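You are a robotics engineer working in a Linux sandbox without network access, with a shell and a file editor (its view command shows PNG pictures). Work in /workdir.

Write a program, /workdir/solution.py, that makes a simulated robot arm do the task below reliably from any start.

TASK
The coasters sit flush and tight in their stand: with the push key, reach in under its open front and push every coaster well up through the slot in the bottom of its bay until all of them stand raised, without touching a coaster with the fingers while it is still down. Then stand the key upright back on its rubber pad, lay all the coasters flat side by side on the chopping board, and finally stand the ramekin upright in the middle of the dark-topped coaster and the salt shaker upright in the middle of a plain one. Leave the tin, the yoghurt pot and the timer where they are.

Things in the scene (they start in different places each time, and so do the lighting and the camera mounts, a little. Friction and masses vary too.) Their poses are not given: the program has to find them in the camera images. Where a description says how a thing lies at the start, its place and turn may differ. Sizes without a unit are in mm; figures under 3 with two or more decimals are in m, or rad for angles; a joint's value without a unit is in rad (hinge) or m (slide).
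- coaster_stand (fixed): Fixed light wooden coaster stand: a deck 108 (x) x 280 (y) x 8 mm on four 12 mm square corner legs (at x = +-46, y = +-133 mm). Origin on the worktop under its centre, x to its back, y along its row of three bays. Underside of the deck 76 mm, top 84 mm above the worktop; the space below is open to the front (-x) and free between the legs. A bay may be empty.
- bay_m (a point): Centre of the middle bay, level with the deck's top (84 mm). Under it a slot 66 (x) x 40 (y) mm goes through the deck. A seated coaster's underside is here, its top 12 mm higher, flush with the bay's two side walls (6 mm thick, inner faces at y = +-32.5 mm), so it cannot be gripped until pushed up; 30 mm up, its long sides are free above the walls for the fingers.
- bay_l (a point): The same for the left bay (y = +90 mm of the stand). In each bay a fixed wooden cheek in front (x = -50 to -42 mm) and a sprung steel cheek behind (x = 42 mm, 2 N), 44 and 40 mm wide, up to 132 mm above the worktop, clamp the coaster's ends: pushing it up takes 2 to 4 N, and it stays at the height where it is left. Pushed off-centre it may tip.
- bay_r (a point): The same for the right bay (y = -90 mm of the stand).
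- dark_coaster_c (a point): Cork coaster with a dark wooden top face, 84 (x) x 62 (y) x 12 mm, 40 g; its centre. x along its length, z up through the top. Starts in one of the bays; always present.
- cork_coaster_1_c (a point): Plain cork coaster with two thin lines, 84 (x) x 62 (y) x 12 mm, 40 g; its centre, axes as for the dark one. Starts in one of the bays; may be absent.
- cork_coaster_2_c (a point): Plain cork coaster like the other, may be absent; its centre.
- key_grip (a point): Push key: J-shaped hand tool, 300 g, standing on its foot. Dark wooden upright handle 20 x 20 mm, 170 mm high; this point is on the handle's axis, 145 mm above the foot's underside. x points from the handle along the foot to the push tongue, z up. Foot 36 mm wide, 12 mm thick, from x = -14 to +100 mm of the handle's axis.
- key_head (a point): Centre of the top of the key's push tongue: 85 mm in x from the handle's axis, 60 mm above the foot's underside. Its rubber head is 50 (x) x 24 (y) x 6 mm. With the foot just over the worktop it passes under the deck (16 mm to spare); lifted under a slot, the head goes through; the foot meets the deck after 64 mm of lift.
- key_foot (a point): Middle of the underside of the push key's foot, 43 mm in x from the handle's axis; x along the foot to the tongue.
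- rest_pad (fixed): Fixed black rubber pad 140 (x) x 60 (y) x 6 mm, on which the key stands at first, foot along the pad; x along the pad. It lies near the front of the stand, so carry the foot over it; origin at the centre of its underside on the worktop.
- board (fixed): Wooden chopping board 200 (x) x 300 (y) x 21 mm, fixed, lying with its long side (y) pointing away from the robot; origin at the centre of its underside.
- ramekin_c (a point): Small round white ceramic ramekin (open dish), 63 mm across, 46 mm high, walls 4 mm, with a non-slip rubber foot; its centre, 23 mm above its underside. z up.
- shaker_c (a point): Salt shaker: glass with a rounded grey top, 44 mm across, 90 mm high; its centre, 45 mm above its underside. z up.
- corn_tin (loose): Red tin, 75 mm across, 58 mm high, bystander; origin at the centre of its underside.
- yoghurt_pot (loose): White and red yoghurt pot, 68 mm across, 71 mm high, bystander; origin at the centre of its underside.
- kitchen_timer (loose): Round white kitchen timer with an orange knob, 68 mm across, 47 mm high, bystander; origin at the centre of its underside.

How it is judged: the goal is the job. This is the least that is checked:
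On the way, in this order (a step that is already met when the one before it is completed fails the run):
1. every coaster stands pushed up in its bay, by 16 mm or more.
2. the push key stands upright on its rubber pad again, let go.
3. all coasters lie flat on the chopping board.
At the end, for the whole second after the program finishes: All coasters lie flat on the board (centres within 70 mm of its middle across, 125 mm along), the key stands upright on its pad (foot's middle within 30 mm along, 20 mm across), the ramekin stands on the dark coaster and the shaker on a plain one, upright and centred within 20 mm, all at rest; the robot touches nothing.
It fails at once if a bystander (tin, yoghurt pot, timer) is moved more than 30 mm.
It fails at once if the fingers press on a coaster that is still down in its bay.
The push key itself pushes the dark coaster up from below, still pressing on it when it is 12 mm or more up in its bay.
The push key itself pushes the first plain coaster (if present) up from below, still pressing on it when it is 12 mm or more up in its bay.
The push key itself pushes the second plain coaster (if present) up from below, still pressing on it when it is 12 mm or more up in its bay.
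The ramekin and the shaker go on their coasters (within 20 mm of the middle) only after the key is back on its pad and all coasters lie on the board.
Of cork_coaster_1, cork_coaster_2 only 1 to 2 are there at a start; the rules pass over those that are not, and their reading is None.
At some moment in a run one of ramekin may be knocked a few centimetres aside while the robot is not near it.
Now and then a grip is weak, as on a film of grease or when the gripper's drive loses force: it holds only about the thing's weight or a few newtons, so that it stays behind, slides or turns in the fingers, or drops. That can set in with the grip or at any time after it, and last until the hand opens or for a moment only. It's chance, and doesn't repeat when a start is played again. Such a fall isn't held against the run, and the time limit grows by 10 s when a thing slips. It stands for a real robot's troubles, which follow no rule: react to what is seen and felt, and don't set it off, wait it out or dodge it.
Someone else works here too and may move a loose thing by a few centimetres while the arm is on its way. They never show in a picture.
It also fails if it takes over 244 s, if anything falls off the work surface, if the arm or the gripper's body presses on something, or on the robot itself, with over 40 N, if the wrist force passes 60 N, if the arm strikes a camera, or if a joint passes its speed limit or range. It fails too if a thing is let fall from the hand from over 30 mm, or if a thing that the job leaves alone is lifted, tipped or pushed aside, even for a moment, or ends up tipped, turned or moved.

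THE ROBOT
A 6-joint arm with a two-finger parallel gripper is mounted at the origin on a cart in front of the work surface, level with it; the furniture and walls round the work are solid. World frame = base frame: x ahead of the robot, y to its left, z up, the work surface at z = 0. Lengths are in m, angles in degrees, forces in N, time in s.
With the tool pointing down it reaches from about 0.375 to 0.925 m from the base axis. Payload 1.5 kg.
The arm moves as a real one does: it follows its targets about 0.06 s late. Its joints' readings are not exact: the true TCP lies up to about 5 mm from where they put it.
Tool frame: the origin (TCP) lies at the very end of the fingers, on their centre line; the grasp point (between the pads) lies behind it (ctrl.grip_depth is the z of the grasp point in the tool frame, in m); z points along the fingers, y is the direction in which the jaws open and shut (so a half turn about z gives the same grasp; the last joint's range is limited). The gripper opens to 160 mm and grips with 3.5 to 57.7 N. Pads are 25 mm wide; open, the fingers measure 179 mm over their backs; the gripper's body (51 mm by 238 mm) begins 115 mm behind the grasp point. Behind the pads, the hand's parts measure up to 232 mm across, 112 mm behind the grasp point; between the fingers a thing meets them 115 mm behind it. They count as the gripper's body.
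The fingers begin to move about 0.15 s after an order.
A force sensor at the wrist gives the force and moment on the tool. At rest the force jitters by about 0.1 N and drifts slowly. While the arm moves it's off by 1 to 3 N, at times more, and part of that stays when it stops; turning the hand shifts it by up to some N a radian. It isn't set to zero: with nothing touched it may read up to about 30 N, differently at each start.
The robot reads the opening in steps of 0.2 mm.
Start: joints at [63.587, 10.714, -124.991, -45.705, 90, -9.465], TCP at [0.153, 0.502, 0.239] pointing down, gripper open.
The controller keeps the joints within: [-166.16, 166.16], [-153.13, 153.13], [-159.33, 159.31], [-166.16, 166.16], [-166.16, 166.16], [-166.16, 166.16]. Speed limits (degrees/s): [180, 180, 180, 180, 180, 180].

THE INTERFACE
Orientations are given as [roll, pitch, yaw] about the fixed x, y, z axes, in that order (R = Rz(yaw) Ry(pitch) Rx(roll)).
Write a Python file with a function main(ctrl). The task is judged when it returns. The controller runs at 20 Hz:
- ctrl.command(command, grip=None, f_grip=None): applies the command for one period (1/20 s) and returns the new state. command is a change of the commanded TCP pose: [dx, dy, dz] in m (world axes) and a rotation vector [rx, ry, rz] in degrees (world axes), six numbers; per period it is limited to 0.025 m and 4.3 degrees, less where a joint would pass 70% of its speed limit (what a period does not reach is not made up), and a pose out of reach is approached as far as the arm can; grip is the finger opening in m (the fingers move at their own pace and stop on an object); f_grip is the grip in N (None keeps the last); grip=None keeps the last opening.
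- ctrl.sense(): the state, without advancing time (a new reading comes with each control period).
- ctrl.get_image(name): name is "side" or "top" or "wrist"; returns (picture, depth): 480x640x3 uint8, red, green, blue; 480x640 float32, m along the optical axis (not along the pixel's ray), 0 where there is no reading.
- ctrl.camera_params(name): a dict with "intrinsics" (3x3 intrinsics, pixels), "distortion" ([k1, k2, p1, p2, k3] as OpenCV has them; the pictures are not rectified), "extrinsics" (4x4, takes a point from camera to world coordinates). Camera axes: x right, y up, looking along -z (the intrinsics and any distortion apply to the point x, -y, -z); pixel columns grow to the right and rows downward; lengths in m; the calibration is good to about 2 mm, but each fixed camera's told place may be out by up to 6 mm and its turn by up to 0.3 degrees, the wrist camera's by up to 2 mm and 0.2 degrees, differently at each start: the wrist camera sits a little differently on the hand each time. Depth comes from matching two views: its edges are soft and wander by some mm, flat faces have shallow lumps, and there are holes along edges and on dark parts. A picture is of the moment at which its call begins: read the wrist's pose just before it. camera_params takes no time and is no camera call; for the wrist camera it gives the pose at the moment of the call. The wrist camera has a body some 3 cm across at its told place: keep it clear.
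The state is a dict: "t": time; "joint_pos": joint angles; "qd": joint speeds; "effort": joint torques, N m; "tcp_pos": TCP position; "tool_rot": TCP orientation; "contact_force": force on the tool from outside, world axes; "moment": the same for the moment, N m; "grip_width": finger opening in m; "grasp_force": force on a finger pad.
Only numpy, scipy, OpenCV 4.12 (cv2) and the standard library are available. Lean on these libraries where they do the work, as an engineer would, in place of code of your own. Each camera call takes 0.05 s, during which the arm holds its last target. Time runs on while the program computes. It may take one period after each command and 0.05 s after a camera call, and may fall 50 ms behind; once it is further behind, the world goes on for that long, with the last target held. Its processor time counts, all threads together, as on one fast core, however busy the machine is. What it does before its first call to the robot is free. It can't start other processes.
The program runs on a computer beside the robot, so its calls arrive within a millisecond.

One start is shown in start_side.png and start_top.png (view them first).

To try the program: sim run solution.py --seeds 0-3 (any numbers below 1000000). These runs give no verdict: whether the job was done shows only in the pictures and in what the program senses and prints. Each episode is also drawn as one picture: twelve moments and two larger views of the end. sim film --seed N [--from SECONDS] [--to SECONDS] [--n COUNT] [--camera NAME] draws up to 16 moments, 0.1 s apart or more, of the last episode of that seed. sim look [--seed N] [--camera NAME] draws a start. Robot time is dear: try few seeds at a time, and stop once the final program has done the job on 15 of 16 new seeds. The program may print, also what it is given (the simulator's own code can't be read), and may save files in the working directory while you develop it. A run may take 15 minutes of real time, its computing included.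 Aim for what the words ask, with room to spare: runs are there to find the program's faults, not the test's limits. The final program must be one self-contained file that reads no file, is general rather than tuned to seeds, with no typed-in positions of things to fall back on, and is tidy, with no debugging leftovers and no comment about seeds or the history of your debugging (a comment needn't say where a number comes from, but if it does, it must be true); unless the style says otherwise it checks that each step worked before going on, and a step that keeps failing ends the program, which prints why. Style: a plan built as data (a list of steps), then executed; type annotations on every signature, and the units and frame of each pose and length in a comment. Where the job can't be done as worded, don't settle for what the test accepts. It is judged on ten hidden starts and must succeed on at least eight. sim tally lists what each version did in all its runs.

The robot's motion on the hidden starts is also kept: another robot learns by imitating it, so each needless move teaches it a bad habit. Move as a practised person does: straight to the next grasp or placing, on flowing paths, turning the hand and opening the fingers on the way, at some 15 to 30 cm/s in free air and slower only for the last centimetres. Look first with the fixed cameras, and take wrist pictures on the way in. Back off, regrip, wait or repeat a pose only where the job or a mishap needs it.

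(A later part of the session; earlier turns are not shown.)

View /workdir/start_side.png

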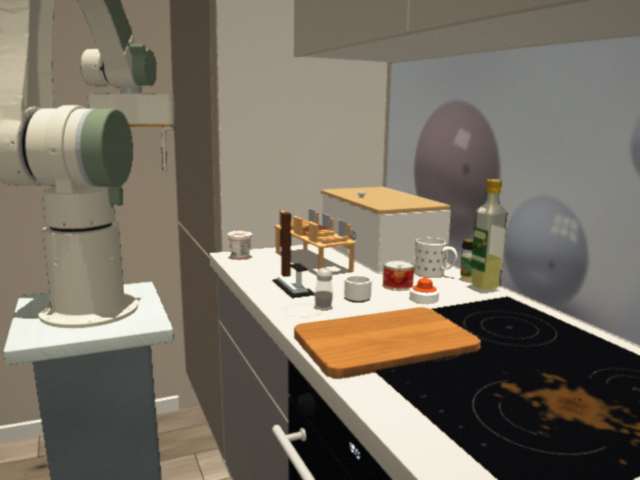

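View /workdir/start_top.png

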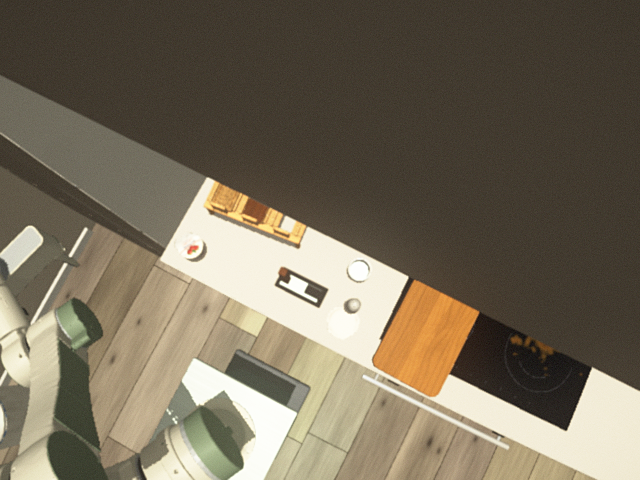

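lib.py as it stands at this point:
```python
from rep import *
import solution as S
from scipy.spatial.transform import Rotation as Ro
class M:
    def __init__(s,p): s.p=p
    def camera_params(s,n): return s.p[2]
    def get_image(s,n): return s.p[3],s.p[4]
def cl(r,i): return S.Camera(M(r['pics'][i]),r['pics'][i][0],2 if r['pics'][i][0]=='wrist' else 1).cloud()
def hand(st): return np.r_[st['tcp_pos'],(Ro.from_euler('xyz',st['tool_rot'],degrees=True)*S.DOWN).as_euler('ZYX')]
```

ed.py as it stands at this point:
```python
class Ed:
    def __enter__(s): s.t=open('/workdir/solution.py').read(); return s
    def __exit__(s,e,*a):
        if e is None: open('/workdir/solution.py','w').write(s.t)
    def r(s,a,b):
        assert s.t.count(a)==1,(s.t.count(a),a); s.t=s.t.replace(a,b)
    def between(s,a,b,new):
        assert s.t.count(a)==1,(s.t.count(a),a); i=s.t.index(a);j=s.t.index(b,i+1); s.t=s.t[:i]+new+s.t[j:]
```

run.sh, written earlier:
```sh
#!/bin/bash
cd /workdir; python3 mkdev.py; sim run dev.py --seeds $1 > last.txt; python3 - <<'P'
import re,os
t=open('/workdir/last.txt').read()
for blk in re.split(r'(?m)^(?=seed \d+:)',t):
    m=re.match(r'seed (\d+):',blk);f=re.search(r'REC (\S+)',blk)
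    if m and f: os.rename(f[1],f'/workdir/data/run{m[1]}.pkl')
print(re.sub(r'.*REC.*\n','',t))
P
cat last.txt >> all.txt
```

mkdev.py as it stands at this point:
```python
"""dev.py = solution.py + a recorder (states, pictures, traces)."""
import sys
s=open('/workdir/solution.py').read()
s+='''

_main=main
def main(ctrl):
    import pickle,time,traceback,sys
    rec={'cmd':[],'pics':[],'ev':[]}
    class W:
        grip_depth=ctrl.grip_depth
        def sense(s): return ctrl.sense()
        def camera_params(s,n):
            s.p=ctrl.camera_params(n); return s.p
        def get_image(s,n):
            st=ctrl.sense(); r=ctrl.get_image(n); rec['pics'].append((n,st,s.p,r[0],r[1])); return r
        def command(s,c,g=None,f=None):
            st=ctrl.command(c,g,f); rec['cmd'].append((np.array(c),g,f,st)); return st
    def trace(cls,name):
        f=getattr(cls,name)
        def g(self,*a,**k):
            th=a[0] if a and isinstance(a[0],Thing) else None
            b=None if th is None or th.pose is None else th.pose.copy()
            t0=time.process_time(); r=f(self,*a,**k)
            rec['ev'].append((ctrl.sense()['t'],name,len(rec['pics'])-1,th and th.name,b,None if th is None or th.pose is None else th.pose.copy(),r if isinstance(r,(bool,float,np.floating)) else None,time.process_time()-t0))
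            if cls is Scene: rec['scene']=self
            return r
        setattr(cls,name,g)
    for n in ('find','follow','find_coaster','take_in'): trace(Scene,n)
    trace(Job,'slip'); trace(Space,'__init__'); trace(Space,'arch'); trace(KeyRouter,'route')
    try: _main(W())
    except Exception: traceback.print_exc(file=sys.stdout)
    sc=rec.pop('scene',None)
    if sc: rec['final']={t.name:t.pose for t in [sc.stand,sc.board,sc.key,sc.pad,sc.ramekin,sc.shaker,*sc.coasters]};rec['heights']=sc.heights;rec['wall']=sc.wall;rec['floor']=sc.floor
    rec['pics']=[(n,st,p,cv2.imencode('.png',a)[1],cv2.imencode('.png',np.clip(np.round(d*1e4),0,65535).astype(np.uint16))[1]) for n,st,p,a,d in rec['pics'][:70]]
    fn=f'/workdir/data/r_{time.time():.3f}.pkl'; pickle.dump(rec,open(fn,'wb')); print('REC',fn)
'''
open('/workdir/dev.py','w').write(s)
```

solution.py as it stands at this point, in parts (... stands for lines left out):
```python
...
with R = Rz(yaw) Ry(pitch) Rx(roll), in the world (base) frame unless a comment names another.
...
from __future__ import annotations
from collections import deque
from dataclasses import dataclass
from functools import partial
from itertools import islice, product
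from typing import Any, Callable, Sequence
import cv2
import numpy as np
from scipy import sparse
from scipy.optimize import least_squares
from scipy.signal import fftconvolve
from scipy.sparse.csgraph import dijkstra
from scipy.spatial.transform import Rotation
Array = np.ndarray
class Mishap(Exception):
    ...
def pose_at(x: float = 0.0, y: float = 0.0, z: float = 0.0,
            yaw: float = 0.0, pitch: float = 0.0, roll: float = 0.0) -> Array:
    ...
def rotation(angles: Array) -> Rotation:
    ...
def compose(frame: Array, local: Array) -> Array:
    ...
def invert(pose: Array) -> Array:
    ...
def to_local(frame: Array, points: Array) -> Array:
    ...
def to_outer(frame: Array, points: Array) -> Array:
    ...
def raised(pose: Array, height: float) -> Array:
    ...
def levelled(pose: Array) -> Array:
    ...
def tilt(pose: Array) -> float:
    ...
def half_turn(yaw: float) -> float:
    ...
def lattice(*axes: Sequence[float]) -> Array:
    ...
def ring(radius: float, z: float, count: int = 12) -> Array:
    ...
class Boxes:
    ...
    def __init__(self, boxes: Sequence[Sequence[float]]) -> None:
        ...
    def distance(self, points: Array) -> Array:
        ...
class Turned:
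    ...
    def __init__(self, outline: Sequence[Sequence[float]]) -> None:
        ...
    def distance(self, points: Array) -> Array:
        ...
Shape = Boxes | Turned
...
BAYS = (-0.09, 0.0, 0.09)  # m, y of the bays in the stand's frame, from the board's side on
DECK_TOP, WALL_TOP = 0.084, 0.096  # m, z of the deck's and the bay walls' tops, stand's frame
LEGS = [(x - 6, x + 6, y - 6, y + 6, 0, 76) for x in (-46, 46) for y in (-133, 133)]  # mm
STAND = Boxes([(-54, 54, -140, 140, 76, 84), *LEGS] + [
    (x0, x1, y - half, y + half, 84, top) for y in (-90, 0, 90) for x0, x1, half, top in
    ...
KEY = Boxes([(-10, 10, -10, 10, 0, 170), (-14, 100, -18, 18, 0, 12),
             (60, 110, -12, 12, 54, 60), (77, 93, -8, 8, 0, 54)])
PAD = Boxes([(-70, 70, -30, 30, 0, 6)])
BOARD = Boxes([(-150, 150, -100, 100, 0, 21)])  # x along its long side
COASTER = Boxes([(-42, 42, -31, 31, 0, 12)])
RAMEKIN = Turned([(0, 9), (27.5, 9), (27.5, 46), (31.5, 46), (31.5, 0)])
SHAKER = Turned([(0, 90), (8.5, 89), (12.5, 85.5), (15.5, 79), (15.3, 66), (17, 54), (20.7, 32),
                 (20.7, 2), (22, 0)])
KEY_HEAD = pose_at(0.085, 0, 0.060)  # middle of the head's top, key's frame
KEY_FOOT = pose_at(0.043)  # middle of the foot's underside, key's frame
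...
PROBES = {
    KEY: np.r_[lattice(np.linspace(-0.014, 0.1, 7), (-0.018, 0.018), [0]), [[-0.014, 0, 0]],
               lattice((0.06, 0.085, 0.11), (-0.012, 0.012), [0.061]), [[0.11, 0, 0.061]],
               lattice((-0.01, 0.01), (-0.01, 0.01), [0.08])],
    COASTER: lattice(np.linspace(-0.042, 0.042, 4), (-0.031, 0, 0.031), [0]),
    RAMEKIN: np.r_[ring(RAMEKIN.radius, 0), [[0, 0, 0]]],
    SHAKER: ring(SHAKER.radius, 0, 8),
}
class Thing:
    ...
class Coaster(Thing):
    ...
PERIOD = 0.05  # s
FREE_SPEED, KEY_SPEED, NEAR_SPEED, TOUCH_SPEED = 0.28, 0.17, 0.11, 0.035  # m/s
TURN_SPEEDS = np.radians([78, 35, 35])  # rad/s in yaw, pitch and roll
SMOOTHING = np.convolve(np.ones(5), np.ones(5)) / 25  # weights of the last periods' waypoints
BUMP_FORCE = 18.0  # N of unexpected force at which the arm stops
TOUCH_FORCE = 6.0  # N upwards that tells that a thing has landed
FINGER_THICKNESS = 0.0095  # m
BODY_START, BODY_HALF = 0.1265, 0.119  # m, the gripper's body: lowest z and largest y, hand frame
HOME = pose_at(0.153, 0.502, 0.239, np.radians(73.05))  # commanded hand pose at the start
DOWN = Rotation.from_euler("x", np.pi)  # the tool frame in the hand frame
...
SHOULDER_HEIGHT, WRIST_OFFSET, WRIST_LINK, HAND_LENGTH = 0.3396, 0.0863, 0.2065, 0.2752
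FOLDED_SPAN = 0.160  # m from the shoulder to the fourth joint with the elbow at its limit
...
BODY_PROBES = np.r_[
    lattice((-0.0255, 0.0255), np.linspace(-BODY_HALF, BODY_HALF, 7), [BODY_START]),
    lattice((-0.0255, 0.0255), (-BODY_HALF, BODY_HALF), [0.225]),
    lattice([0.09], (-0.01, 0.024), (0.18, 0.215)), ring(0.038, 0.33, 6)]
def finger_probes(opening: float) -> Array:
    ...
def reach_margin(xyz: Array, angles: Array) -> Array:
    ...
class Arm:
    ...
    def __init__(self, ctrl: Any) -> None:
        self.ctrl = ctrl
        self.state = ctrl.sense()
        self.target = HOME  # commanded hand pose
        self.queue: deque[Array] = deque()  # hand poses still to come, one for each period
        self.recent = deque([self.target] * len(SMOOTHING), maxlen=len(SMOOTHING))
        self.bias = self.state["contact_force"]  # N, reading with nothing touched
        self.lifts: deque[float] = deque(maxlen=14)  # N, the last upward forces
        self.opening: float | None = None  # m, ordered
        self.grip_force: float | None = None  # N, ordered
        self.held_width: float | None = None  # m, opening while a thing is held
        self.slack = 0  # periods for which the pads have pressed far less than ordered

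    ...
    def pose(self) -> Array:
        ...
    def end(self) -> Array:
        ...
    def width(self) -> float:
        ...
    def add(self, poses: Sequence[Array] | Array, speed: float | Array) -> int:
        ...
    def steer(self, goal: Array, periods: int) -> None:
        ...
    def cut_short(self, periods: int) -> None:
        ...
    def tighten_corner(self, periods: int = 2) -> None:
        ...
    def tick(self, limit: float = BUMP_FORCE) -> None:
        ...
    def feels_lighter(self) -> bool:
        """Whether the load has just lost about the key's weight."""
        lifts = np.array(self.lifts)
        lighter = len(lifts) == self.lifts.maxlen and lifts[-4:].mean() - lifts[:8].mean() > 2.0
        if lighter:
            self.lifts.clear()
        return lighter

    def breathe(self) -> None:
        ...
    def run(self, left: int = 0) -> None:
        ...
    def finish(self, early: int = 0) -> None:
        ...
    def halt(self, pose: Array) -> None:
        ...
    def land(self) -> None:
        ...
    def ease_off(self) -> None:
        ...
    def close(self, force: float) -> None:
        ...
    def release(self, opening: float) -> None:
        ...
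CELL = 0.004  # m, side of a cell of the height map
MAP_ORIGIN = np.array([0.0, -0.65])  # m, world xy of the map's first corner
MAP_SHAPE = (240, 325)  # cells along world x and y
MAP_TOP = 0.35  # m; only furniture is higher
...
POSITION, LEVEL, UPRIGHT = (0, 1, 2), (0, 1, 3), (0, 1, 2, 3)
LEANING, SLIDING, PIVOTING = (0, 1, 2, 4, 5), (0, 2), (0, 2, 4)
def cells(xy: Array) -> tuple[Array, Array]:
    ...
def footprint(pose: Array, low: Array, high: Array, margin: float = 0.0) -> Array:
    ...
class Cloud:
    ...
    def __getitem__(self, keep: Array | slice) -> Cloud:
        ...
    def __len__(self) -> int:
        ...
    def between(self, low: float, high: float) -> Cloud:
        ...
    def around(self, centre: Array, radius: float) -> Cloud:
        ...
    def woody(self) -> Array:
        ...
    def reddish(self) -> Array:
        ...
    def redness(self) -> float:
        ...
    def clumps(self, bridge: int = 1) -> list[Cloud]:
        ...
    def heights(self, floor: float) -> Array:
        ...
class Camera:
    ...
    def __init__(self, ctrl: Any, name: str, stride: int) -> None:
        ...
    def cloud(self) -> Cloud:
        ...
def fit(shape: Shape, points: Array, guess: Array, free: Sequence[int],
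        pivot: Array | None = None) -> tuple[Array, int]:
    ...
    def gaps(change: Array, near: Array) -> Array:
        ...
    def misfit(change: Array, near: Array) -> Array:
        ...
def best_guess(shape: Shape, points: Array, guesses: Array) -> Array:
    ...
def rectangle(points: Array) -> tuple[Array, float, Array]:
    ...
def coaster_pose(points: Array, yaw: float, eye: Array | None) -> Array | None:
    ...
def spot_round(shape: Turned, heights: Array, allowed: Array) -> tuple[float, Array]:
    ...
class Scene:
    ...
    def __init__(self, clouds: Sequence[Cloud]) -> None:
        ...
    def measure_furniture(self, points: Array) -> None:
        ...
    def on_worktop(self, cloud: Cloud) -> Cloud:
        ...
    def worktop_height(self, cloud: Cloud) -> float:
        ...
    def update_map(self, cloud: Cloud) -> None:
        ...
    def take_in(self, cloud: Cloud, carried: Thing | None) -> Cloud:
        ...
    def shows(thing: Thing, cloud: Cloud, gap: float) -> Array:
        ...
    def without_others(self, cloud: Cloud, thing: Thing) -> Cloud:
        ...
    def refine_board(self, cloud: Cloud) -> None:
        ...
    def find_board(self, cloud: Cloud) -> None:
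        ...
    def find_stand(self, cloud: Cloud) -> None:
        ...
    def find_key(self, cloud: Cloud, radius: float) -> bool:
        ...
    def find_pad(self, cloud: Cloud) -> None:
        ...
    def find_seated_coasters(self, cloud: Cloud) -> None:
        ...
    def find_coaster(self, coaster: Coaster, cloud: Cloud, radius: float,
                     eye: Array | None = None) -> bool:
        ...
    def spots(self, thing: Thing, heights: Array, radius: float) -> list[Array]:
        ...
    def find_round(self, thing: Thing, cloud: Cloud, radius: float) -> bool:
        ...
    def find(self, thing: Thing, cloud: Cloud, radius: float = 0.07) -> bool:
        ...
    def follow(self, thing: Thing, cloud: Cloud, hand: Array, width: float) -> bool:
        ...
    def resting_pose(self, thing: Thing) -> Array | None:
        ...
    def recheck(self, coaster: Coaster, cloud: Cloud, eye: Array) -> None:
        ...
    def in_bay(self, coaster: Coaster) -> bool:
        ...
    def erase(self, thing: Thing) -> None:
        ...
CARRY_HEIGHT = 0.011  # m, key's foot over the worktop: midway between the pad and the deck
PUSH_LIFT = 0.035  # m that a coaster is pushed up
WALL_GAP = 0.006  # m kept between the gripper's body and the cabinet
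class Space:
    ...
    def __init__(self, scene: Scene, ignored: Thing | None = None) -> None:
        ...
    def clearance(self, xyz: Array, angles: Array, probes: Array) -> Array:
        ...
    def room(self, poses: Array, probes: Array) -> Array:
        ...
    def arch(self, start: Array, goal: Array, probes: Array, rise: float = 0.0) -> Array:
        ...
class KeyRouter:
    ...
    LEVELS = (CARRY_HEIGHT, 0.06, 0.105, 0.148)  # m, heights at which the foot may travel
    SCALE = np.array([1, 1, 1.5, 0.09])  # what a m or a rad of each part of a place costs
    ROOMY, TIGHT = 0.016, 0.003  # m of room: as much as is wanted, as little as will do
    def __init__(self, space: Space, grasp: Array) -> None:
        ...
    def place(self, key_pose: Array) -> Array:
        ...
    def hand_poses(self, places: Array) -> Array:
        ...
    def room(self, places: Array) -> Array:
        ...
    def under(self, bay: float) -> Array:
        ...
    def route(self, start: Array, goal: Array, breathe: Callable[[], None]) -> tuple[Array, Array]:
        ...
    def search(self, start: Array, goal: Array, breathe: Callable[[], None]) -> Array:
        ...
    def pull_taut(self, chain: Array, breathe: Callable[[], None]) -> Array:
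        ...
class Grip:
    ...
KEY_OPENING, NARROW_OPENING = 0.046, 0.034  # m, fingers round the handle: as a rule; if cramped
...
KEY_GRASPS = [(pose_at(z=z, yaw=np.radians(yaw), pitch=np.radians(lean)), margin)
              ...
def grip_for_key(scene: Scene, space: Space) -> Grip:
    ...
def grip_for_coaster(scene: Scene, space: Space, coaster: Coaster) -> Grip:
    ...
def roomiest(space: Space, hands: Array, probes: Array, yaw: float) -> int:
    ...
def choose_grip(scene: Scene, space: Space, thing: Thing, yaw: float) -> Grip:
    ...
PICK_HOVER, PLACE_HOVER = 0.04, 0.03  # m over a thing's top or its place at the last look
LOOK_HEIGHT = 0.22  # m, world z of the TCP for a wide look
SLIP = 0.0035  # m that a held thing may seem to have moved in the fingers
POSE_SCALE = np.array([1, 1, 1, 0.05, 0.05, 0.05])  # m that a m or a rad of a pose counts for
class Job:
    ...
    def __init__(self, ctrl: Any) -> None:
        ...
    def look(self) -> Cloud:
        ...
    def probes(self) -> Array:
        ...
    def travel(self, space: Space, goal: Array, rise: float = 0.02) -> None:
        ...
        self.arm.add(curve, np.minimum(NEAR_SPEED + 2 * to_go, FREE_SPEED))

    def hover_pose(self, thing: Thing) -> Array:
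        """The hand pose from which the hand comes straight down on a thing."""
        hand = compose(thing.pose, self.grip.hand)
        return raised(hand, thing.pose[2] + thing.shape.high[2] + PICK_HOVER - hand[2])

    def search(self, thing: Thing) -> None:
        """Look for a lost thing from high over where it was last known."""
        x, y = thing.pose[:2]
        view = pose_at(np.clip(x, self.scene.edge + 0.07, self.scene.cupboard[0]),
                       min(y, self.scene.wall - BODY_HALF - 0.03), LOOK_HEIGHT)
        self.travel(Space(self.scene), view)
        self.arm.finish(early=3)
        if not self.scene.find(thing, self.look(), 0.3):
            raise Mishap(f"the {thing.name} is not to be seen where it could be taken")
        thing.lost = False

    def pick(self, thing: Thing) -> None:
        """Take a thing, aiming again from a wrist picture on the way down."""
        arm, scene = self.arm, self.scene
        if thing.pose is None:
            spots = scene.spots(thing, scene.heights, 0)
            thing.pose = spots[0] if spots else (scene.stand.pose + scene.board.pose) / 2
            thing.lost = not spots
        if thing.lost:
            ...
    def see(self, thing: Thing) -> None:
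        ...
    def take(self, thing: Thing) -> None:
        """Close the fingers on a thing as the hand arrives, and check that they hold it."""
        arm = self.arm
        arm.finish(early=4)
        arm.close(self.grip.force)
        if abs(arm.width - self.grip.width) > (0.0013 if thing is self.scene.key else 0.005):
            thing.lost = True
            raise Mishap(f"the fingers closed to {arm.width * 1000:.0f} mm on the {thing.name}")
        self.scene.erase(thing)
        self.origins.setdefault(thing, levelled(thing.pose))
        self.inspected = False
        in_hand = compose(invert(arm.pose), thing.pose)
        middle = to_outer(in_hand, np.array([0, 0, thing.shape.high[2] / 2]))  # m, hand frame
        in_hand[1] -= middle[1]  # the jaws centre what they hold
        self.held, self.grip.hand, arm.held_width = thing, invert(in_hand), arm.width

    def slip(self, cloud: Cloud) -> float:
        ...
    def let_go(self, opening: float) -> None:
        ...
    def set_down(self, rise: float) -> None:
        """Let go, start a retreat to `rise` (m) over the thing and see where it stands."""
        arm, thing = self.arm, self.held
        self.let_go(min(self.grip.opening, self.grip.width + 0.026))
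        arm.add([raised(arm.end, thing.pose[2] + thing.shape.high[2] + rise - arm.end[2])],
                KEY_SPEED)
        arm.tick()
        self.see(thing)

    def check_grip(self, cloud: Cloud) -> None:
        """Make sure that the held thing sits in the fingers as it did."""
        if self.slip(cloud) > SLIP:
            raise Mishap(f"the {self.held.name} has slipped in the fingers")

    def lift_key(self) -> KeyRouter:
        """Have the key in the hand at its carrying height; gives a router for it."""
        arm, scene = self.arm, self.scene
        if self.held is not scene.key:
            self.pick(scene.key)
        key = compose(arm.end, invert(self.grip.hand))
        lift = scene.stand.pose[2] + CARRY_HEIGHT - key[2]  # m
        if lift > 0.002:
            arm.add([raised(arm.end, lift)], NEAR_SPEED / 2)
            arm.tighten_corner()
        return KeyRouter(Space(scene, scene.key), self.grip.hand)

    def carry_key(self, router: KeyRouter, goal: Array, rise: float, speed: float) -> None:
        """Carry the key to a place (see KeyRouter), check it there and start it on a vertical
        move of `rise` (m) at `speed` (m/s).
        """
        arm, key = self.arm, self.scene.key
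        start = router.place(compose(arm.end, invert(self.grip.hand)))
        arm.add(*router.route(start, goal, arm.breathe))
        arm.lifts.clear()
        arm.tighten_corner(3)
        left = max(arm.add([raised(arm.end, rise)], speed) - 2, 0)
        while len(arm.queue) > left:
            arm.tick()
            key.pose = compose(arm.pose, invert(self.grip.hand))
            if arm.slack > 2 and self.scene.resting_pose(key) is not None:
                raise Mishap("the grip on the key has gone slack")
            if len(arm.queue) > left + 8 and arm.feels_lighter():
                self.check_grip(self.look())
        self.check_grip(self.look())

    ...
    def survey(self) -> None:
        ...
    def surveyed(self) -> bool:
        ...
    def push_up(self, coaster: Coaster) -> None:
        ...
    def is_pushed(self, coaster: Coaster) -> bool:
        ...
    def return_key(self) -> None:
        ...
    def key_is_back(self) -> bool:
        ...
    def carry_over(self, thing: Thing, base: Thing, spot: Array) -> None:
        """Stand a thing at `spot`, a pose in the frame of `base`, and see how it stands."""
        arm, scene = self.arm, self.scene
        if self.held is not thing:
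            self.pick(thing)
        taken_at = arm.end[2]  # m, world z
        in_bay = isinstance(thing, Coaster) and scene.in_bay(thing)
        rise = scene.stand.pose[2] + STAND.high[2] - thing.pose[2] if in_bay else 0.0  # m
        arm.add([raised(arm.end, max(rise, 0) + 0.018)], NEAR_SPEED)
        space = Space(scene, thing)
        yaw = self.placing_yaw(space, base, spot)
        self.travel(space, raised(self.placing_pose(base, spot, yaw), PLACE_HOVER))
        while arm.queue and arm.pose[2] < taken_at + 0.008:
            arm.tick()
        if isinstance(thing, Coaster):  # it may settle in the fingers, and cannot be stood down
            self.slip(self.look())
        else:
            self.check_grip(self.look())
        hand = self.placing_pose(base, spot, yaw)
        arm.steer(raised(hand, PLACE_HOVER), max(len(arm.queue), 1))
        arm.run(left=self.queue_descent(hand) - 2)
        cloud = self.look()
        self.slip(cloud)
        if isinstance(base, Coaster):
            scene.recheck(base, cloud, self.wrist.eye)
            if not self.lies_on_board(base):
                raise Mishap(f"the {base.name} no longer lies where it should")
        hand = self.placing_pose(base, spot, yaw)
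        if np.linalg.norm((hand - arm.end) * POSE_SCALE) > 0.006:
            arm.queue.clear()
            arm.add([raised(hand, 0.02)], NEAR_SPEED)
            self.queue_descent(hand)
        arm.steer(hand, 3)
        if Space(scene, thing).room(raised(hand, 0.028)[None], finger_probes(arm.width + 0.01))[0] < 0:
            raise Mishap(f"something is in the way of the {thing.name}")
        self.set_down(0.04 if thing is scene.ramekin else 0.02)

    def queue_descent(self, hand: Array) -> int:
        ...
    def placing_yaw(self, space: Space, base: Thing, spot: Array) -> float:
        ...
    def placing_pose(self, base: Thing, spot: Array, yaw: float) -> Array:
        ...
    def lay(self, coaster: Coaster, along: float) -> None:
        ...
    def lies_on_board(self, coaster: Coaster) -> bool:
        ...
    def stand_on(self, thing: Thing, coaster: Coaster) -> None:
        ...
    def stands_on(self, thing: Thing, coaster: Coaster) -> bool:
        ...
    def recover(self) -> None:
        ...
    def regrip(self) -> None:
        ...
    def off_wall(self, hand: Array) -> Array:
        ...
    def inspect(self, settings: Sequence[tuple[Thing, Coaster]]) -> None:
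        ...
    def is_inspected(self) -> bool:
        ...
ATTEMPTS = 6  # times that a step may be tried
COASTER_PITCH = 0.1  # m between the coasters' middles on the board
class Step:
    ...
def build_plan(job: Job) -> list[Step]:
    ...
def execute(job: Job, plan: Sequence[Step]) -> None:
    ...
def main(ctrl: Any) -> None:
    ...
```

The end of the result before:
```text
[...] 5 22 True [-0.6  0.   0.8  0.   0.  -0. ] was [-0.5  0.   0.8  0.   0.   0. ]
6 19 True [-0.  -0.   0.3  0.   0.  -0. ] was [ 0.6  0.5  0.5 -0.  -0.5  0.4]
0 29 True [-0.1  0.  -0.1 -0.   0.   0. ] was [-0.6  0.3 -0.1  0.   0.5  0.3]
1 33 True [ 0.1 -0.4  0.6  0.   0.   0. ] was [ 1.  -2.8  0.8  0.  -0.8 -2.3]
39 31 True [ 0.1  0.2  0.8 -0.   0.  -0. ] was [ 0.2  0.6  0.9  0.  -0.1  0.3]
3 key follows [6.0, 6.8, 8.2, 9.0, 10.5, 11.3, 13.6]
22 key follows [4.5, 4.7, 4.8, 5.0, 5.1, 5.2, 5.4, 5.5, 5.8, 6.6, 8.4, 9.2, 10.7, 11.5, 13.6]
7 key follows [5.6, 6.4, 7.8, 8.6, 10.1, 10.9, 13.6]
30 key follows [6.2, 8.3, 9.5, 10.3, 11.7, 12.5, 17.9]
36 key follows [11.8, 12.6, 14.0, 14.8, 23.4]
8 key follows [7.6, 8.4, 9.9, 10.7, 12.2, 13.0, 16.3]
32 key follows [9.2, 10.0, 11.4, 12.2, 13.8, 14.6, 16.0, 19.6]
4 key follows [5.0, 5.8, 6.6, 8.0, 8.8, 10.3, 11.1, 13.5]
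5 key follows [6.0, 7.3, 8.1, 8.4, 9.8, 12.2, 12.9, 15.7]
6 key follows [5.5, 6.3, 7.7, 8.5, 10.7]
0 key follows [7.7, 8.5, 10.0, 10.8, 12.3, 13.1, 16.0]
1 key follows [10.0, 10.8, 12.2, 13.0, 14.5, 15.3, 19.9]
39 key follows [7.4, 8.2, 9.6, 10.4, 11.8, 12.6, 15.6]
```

```bash
cd /workdir && python3 - <<'E'
import sys;sys.path.insert(0,'/workdir')
from lib import *
for seed in '3 22 7 30 36 8 32 4 5 6 0 1 39'.split():
    r=pickle.load(open(f'data/run{seed}.pkl','rb'));st=[c[3] for c in r['cmd']]
    F=np.array([s['contact_force'][2] for s in st]);w=np.array([s['grip_width'] for s in st]);T=np.array([s['t'] for s in st])
    starts=[e[0] for e in r['ev'] if e[1]=='route'];pt=np.array([e[0] for e in r['ev'] if e[1]=='follow' and e[3]=='key'])
    zs=np.array([s['tcp_pos'][2] for s in st])
    out=[]
    for a,g,b in((8,2,4),(10,1,6),(10,1,8)):
        m=[]
        for t0 in starts:
            i0=np.searchsorted(T,t0);nxt=[s for s in starts if s>t0];t1=(nxt[0]-1.2) if nxt else pt[-1]-0.4
            i1=np.searchsorted(T,t1)
            m+=[F[i-b:i].mean()-F[i-a-g-b:i-g-b].mean() for i in range(i0+a+g+b,i1)]
        out.append(round(max(m),2))
    held=(abs(w-.02)<.001)
    print(seed,out,'weight %.1f'%(np.median(F[np.where(held)[0][-1]+2:][:8])-np.median(F[held][-30:-8])))
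E
```

```text
3 [np.float64(1.88), np.float64(1.04), np.float64(0.81)] weight 2.2
22 [np.float64(3.54), np.float64(3.04), np.float64(2.46)] weight 2.7
7 [np.float64(1.04), np.float64(0.94), np.float64(0.8)] weight 2.3
30 [np.float64(2.54), np.float64(2.05), np.float64(1.65)] weight 2.5
36 [np.float64(1.35), np.float64(0.91), np.float64(0.81)] weight 2.7
8 [np.float64(1.7), np.float64(1.35), np.float64(0.94)] weight 3.1
32 [np.float64(2.33), np.float64(1.74), np.float64(1.14)] weight 2.9
4 [np.float64(2.71), np.float64(1.86), np.float64(1.34)] weight 3.0
5 [np.float64(2.7), np.float64(1.92), np.float64(1.77)] weight 2.5
6 [np.float64(0.99), np.float64(0.82), np.float64(0.87)] weight 2.7
0 [np.float64(1.87), np.float64(1.64), np.float64(1.66)] weight 3.2
1 [np.float64(2.24), np.float64(1.88), np.float64(1.71)] weight 2.6
39 [np.float64(1.55), np.float64(1.3), np.float64(0.57)] weight 2.7
```

```bash
cd /workdir && python3 - <<'E'
import sys;sys.path.insert(0,'/workdir')
from ed import Ed
with Ed() as e:
    e.r("deque(maxlen=14)","deque(maxlen=17)")
    e.r("lifts[-4:].mean() - lifts[:8].mean() > 2.0","lifts[-6:].mean() - lifts[:10].mean() > 2.0")
s=open('mkdev.py').read()
s=s.replace("""            st=ctrl.command(c,g,f); rec""","""            g=inject(g); st=ctrl.command(c,g,f); rec""")
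s=s.replace("""    class W:
""","""    import os
    plan=[];J={}
    for i,p in enumerate(FAULTS):
        try: os.close(os.open(f'/workdir/data/lock{i}',os.O_CREAT|os.O_EXCL)); plan=[list(x) for x in p]; break
        except FileExistsError: pass
    _ji=Job.__init__
    def ji(self,c): _ji(self,c); J['job']=self
    Job.__init__=ji
    def inject(g):
        job=J.get('job')
        if J.get('left',0)>0:
            J['left']-=1
            if g==0: return J['w']
        if job is None or job.held is None or not plan: return g
        name,cond,n=plan[0]
        P=compose(job.arm.pose,invert(job.grip.hand))
        if name in job.held.name and eval(cond,dict(x=P[0],y=P[1],z=P[2],yaw=P[3],job=job,np=np)):
            plan.pop(0);J['left']=n;J['w']=job.arm.width+0.002;print('INJECT %.1f'%job.arm.state['t'],name,cond,np.round(P,3))
        return g
    class W:
""")
s=s.replace("open('/workdir/dev.py','w').write(s)","import glob,os\nfor f in glob.glob('/workdir/data/lock*'): os.remove(f)\ns+='FAULTS='+(os.environ.get('FAULTS') or '[]')+'\\n'\nopen('/workdir/dev.py','w').write(s)")
open('mkdev.py','w').write(s)
E
FAULTS="[[('key','z>0.04',5),('coaster','y<-0.12',6)],[('key','yaw>-0.6',4),('coaster','y<-0.30',6),('ramekin','y<-0.25',6)],[('ramekin','z>0.008',6)],[('shaker','y<-0.25',6)]]" ./run.sh 2,5,6,9
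```

```text
seed 2: ran (47.98 s, 0.82 s of it while the program computed)
  peaks (forces smoothed over 0.04 s; joint_speed as a share of its limit): {'wrist_N': 7.38, 'joint_speed': 0.52}; upsets: ['ramekin was moved 19 mm at 17.2 s', 'ramekin knocked at 43.2 s']
  printed:
       0.0 s  survey the stand on the way to the key
       2.4 s  push up the plain coaster from bay 3
       6.4 s  push up the plain coaster from bay 2
       8.6 s  push up the dark coaster
      10.9 s  stand the key on its pad
      14.0 s  lay the dark coaster on the board
      19.4 s  lay the plain coaster from bay 2 on the board
      26.1 s  lay the plain coaster from bay 3 on the board
      33.5 s  stand the shaker on the plain coaster from bay 2
      38.5 s  stand the ramekin on the dark coaster
    INJECT 41.4 ramekin z>0.008 [ 0.576 -0.179  0.011  0.003  0.005  0.003]
      42.0 s  mishap: the thing left the fingers
      42.3 s  stand the ramekin on the dark coaster
      43.5 s  mishap: the ramekin is not to be seen where it could be taken
      43.8 s  stand the ramekin on the dark coaster
      44.2 s  mishap: the ramekin is not to be seen where it could be taken
      44.5 s  stand the ramekin on the dark coaster
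      44.8 s  mishap: the ramekin is not to be seen where it could be taken
      45.1 s  stand the ramekin on the dark coaster
      45.5 s  mishap: the ramekin is not to be seen where it could be taken
      45.8 s  stand the ramekin on the dark coaster
      46.1 s  mishap: the ramekin is not to be seen where it could be taken
    stopped: could not stand the ramekin on the dark coaster: the ramekin is not to be seen where it could be taken
seed 5: ran (50.88 s, 1.02 s of it while the program computed)
  peaks (forces smoothed over 0.04 s; joint_speed as a share of its limit): {'wrist_N': 12.63, 'joint_speed': 0.43}; upsets: ['ramekin knocked at 22.0 s']
  printed:
       0.0 s  survey the stand on the way to the key
       2.7 s  push up the plain coaster from bay 3
    INJECT 6.7 key yaw>-0.6 [ 0.455  0.2    0.008 -0.564  0.001 -0.001]
       7.0 s  mishap: the grip on the key has gone slack
       8.6 s  push up the plain coaster from bay 3
      10.2 s  push up the dark coaster
      12.9 s  stand the key on its pad
      16.4 s  lay the dark coaster on the board
    INJECT 20.6 coaster y<-0.30 [ 0.477 -0.304  0.079 -0.08   0.001 -0.004]
      21.2 s  mishap: the thing left the fingers
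      21.5 s  lay the dark coaster on the board
      25.9 s  lay the plain coaster from bay 3 on the board
      33.8 s  stand the shaker on the plain coaster from bay 3
      39.0 s  stand the ramekin on the dark coaster
    INJECT 42.2 ramekin y<-0.25 [ 0.534 -0.258  0.057  0.005 -0.005 -0.002]
      42.8 s  mishap: the thing left the fingers
      43.0 s  stand the ramekin on the dark coaster
      48.2 s  inspect the result
      49.0 s  done
seed 6: ran (41.67 s, 0.87 s of it while the program computed)
  peaks (forces smoothed over 0.04 s; joint_speed as a share of its limit): {'wrist_N': 6.55, 'joint_speed': 0.54}; upsets: ['ramekin knocked at 7.4 s']
  printed:
       0.0 s  survey the stand on the way to the key
       2.4 s  push up the plain coaster from bay 3
    INJECT 6.1 key z>0.04 [ 0.474  0.171  0.042 -0.053 -0.    -0.   ]
       6.3 s  mishap: the key has slipped in the fingers
       8.0 s  push up the dark coaster
       9.8 s  stand the key on its pad
      12.7 s  lay the dark coaster on the board
    INJECT 16.2 coaster y<-0.12 [ 0.511 -0.123  0.142  0.022  0.002  0.003]
      16.8 s  mishap: the thing left the fingers
      17.0 s  lay the dark coaster on the board
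      22.4 s  lay the plain coaster from bay 3 on the board
      29.3 s  stand the shaker on the plain coaster from bay 3
      33.8 s  stand the ramekin on the dark coaster
      39.0 s  inspect the result
      39.8 s  done
seed 9: ran (50.57 s, 0.82 s of it while the program computed)
  peaks (forces smoothed over 0.04 s; joint_speed as a share of its limit): {'wrist_N': 15.34, 'joint_speed': 0.49}; upsets: ['ramekin was moved 22 mm at 17.4 s', 'ramekin knocked at 40.7 s']
  printed:
       0.0 s  survey the stand on the way to the key
       2.5 s  push up the plain coaster from bay 3
       6.6 s  push up the plain coaster from bay 2
       8.8 s  push up the dark coaster
      11.1 s  stand the key on its pad
      14.3 s  lay the dark coaster on the board
      19.5 s  lay the plain coaster from bay 2 on the board
      26.0 s  lay the plain coaster from bay 3 on the board
      33.2 s  stand the shaker on the plain coaster from bay 2
    INJECT 37.3 shaker y<-0.25 [ 0.563 -0.257  0.079 -0.     0.002  0.002]
      38.3 s  stand the shaker on the plain coaster from bay 2
      41.7 s  stand the ramekin on the dark coaster
      47.9 s  inspect the result
      48.7 s  done
seed 2 drawn, picture: /workdir/pics/film_72_2.png
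seed 5 drawn, picture: /workdir/pics/film_72_5.png
seed 6 drawn, picture: /workdir/pics/film_72_6.png
seed 9 drawn, picture: /workdir/pics/film_72_9.png
4 run
```

```bash
cd /workdir && python3 rep.py 9 35 49 | cut -c1-150; cp m2.png m3.png; python3 rep.py 2 39 44.5 | cut -c1-150
```

View /workdir/m2.png

View /workdir/m3.png

```text
 36.38 follow  pic25  shaker                   [478.8 -57.3  12.5   0.    0.3   0.1] d [ 0.9 -0.  -0.4 -0.   0.   0. ] True 24ms
 36.38 slip    pic25  None                     None d None 1.0 24ms
 37.77 follow  pic26  shaker                   [ 603.5 -330.    32.4   -0.     0.     0.1] d [  8.7  -0.3 -39.8   0.    0.   -0. ] True 24ms
 37.77 slip    pic26  None                     None d None 40.8 25ms
 37.77 find_coaster pic26  plain coaster from bay 2 [ 602.2 -343.8   19.9   -1.9   -0.1    0.1] d [ 0.2  0.2 -0.1 -0.1  0.1 -0.2] True 12ms
 38.27 find    pic27  shaker                   [ 591.3 -324.    31.6    0.     0.     0. ] d [-16.   12.7   6.   -0.    0.   -0.3] True 28ms
 38.92 find    pic28  shaker                   [ 593.2 -324.4   31.4    0.     0.     0. ] d [ 1.8 -0.4 -0.2  0.   0.   0. ] True 41ms
 40.48 follow  pic29  shaker                   [ 593.  -324.1   43.4    0.     0.1    0.1] d [-0.5  0.   0.2  0.   0.   0. ] True 30ms
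 40.48 slip    pic29  None                     None d None 0.5 31ms
 40.73 follow  pic30  shaker                   [ 598.2 -334.2   60.6    0.1    0.     0. ] d [-0.3  0.   0.2  0.   0.  -0. ] True 26ms
 40.73 slip    pic30  None                     None d None 0.4 27ms
 40.73 find_coaster pic30  plain coaster from bay 2 [ 602.1 -344.7   20.    -0.4    0.2    0.3] d [-0.1 -0.8  0.1  1.5  0.3  0.2] True 9ms
 41.73 find    pic31  shaker                   [ 601.6 -345.6   31.5    0.     0.     0. ] d [-0.5 -1.2 -0.3 -0.  -0.  -0. ] True 23ms
 43.33 find    pic32  ramekin                  [ 482.6 -212.7   -0.6    0.     0.     0. ] d [-39.4 -40.7  -0.3   0.    0.    0. ] True 35ms
 44.83 find    pic33  ramekin                  [ 477.6 -211.7   -0.5    0.     0.     0. ] d [-5.   1.   0.1  0.   0.   0. ] True 19ms
 46.17 follow  pic34  ramekin                  [ 476.3 -211.1   12.5    0.     0.4    0.2] d [ 0.   0.1  0.5  0.   0.  -0. ] True 27ms
 46.17 slip    pic34  None                     None d None 0.5 28ms
 46.92 follow  pic35  ramekin                  [ 499.9 -327.9   74.6   -0.1   -0.1   -0.1] d [-0.   0.1  0.4  0.   0.  -0. ] True 28ms
 46.92 slip    pic35  None                     None d None 0.4 29ms
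 46.92 find_coaster pic35  dark coaster             [ 501.3 -342.8   20.8   -2.4   -0.     0.6] d [-1.7 -1.9 -0.1 -0.7  0.2  0.4] True 23ms
 47.92 find    pic36  ramekin                  [ 501.  -342.6   32.4    0.     0.     0. ] d [ 0.  -0.4  0.   0.  -0.1 -0.1] True 41ms
 48.73 find    pic37  shaker                   [ 598.8 -346.4   31.5    0.     0.     0. ] d [-2.8 -0.8 -0.1  0.   0.   0. ] True 54ms
 48.77 find    pic37  ramekin                  [ 501.5 -342.7   32.1    0.     0.     0. ] d [ 0.5 -0.  -0.3  0.   0.   0. ] True 36ms
 40.13 find    pic28  ramekin                  [ 577.8 -180.2   -1.5    0.     0.     0. ] d [-0.2 -0.2 -0.2  0.   0.   0. ] True 18ms
 41.48 follow  pic29  ramekin                  [ 575.6 -178.6   11.2    0.2    0.3    0.2] d [-0.1  0.1  0.3  0.   0.   0. ] True 16ms
 41.48 slip    pic29  None                     None d None 0.3 16ms
 43.58 find    pic30  ramekin                  [ 528.7 -289.    72.6    0.1    0.     0. ] d [0. 0. 0. 0. 0. 0.] False 13ms
 44.23 find    pic31  ramekin                  [ 528.7 -289.    72.6    0.1    0.     0. ] d [0. 0. 0. 0. 0. 0.] False 14ms
```

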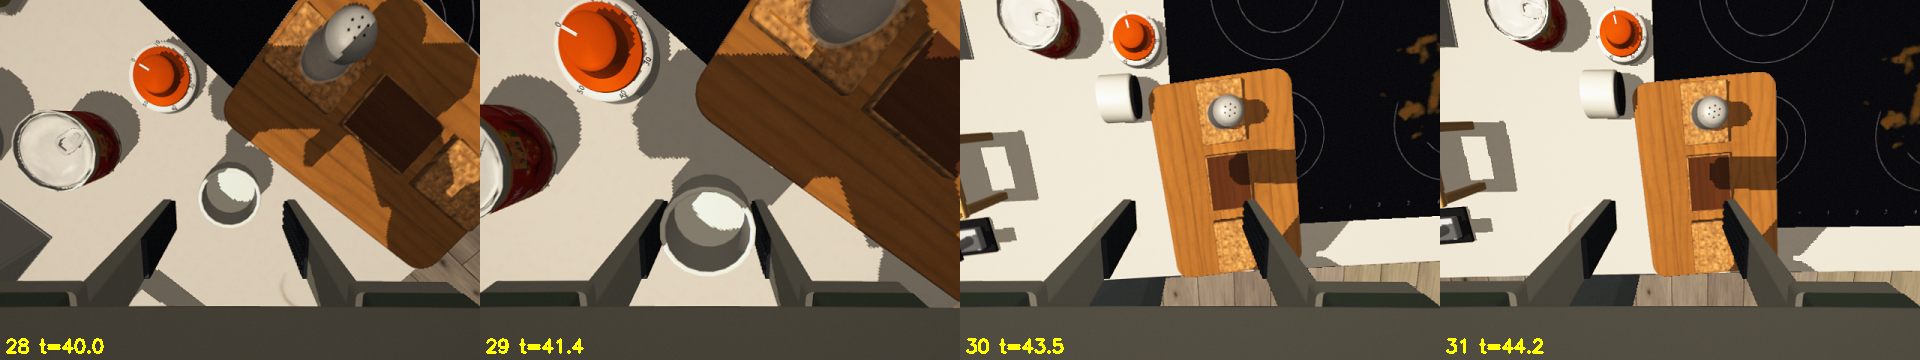

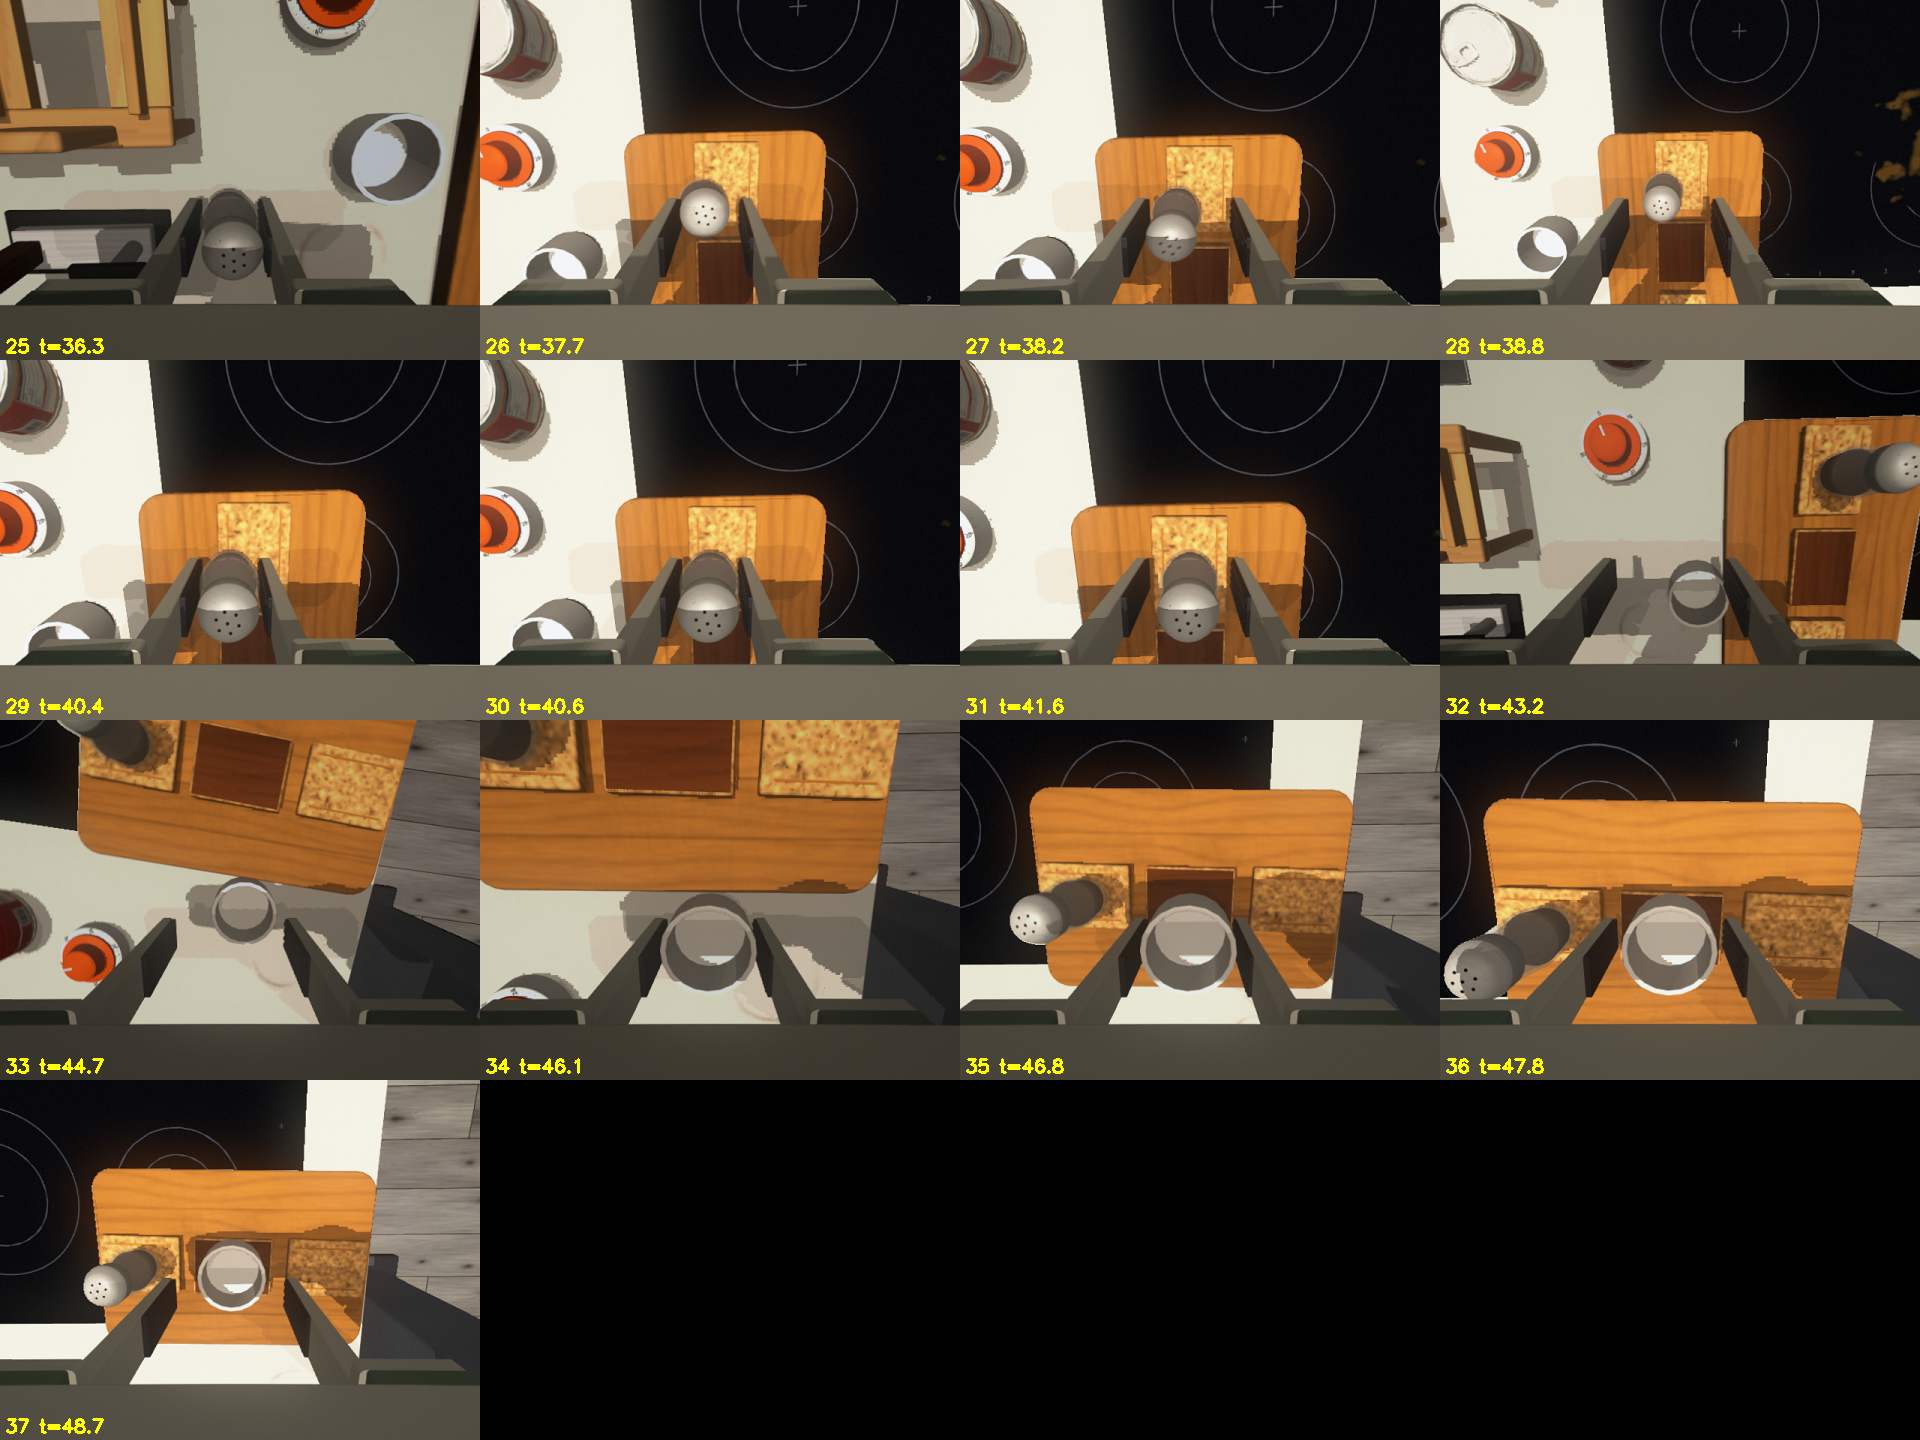

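```bash
cd /workdir && python3 - <<'E'
import sys;sys.path.insert(0,'/workdir')
from ed import Ed
with Ed() as e:
    e.between("    def search(self, thing: Thing) -> None:","    def pick(",'''    def search(self, thing: Thing) -> None:
        """Look for a lost thing from high over where it was last known, then from beside that."""
        scene, (x, y) = self.scene, thing.pose[:2]
        view = pose_at(np.clip(x, scene.edge + 0.12, scene.cupboard[0]),
                       min(y, scene.wall - BODY_HALF - 0.03), LOOK_HEIGHT)
        for shift in (pose_at(), pose_at(-0.06, -0.06)):
            self.travel(Space(scene), view + shift)
            self.arm.finish(early=3)
            if scene.find(thing, self.look(), 0.3):
                thing.lost = False
                return
        raise Mishap(f"the {thing.name} is not to be seen the right way up")

''')
    e.between("    def lift_key(self)","        \"\"\"Have the key",'''    def carry_on(self) -> None:
        """Move on for one period, unless the grip is slack and the thing could be stood down."""
        arm, thing = self.arm, self.held
        arm.tick()
        if arm.slack > 2 and not isinstance(thing, Coaster):
            thing.pose = compose(arm.pose, invert(self.grip.hand))
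            if self.scene.resting_pose(thing) is not None:
                raise Mishap(f"the grip on the {thing.name} has gone slack")

    def lift_key(self) -> KeyRouter:
''')
    e.r('''            arm.tick()
            key.pose = compose(arm.pose, invert(self.grip.hand))
            if arm.slack > 2 and self.scene.resting_pose(key) is not None:
                raise Mishap("the grip on the key has gone slack")
''','''            self.carry_on()
''')
    e.r("        arm, key = self.arm, self.scene.key\n        start","        arm = self.arm\n        start")
    e.r('''        while arm.queue and arm.pose[2] < taken_at + 0.008:
            arm.tick()
''','''        while arm.queue and arm.pose[2] < taken_at + 0.008:
            self.carry_on()
''')
    e.r('''        arm.run(left=self.queue_descent(hand) - 2)
''','''        left = self.queue_descent(hand) - 2
        while len(arm.queue) > left:
            self.carry_on()
''')
E
awk 'length>100{print FILENAME":"FNR": "length": "$0}' solution.py; python3 -m pyflakes solution.py 2>&1 | head
python3 - <<'E'
import ast,re
s=open('/workdir/solution.py').read();t=ast.parse(s)
names=set()
for n in ast.walk(t):
    if isinstance(n,(ast.FunctionDef,ast.ClassDef)): names.add(n.name)
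    if isinstance(n,ast.Name) and isinstance(n.ctx,ast.Store): names.add(n.id)
    if isinstance(n,ast.Attribute) and isinstance(n.ctx,ast.Store): names.add(n.attr)
    if isinstance(n,ast.alias): names.add(n.asname or n.name)
    if isinstance(n,ast.FunctionDef):
        if n.returns is None or any(a.annotation is None for a in n.args.args if a.arg!='self'): print('annot',n.name)
        if not ast.get_docstring(n): print('nodoc',n.name,n.lineno)
print([n for n in names if len(re.findall(r'\b'+n+r'\b',s))<2])
E
```

```text
solution.py:353: 101:         if np.linalg.norm(force) < TOUCH_FORCE and np.abs(self.pose - self.target)[:3].max() > 0.003:
solution.py:557: 102:     score = sum(fftconvolve(value, zone / zone.sum(), "valid") for zone, value in zones if zone.any())
solution.py:805: 101:         near = near[near.reddish() if thing is self.key else ~near.woody()]  # of the key, its handle
solution.py:815: 102:             other = fit(thing.shape, points, best_guess(thing.shape, points, guesses), PIVOTING, hand)
solution.py:894: 102:             layer[:] = (cv2.distanceTransform((~blocked).view(np.uint8), cv2.DIST_L2, 5) - 0.5) * CELL
solution.py:897: 101:         """Room (m) round `probes` (m, hand frame) with the hand at `xyz` (m), turned by `angles`."""
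solution.py:961: 103:             x * np.cos(yaw) - y * np.sin(yaw), x * np.sin(yaw) + y * np.cos(yaw), np.full_like(yaw, z)]
solution.py:1081: 105:     keys = np.array([scene.key.pose] + [compose(scene.stand.pose, pose_at(-KEY_HEAD[0], y, CARRY_HEIGHT))
solution.py:1144: 104:     best = roomiest(space, compose(thing.pose, grasps), np.r_[BODY_PROBES, finger_probes(opening)], yaw)
solution.py:1186: 101:             return np.r_[BODY_PROBES, finger_probes(self.arm.width), finger_probes(self.arm.opening)]
solution.py:1276: 103:         moved = np.linalg.norm(to_outer(thing.pose, probes) - to_outer(expected, probes), axis=1).max()
solution.py:1444: 103:         if Space(scene, thing).room(raised(hand, 0.028)[None], finger_probes(arm.width + 0.01))[0] < 0:
solution.py:1449: 102:         """Queue a descent to a hand pose that is slow for the last millimetres; gives its periods."""
solution.py:1547: 101:         """Come to rest clear of everything and see that the things still stand on their coasters."""
nodoc __init__ 102
nodoc __init__ 119
nodoc __init__ 228
nodoc __getitem__ 405
nodoc __len__ 408
nodoc __init__ 451
nodoc gaps 484
nodoc misfit 487
nodoc __init__ 869
nodoc __init__ 1159
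['main', '__len__', '__getitem__', 'annotations']
```

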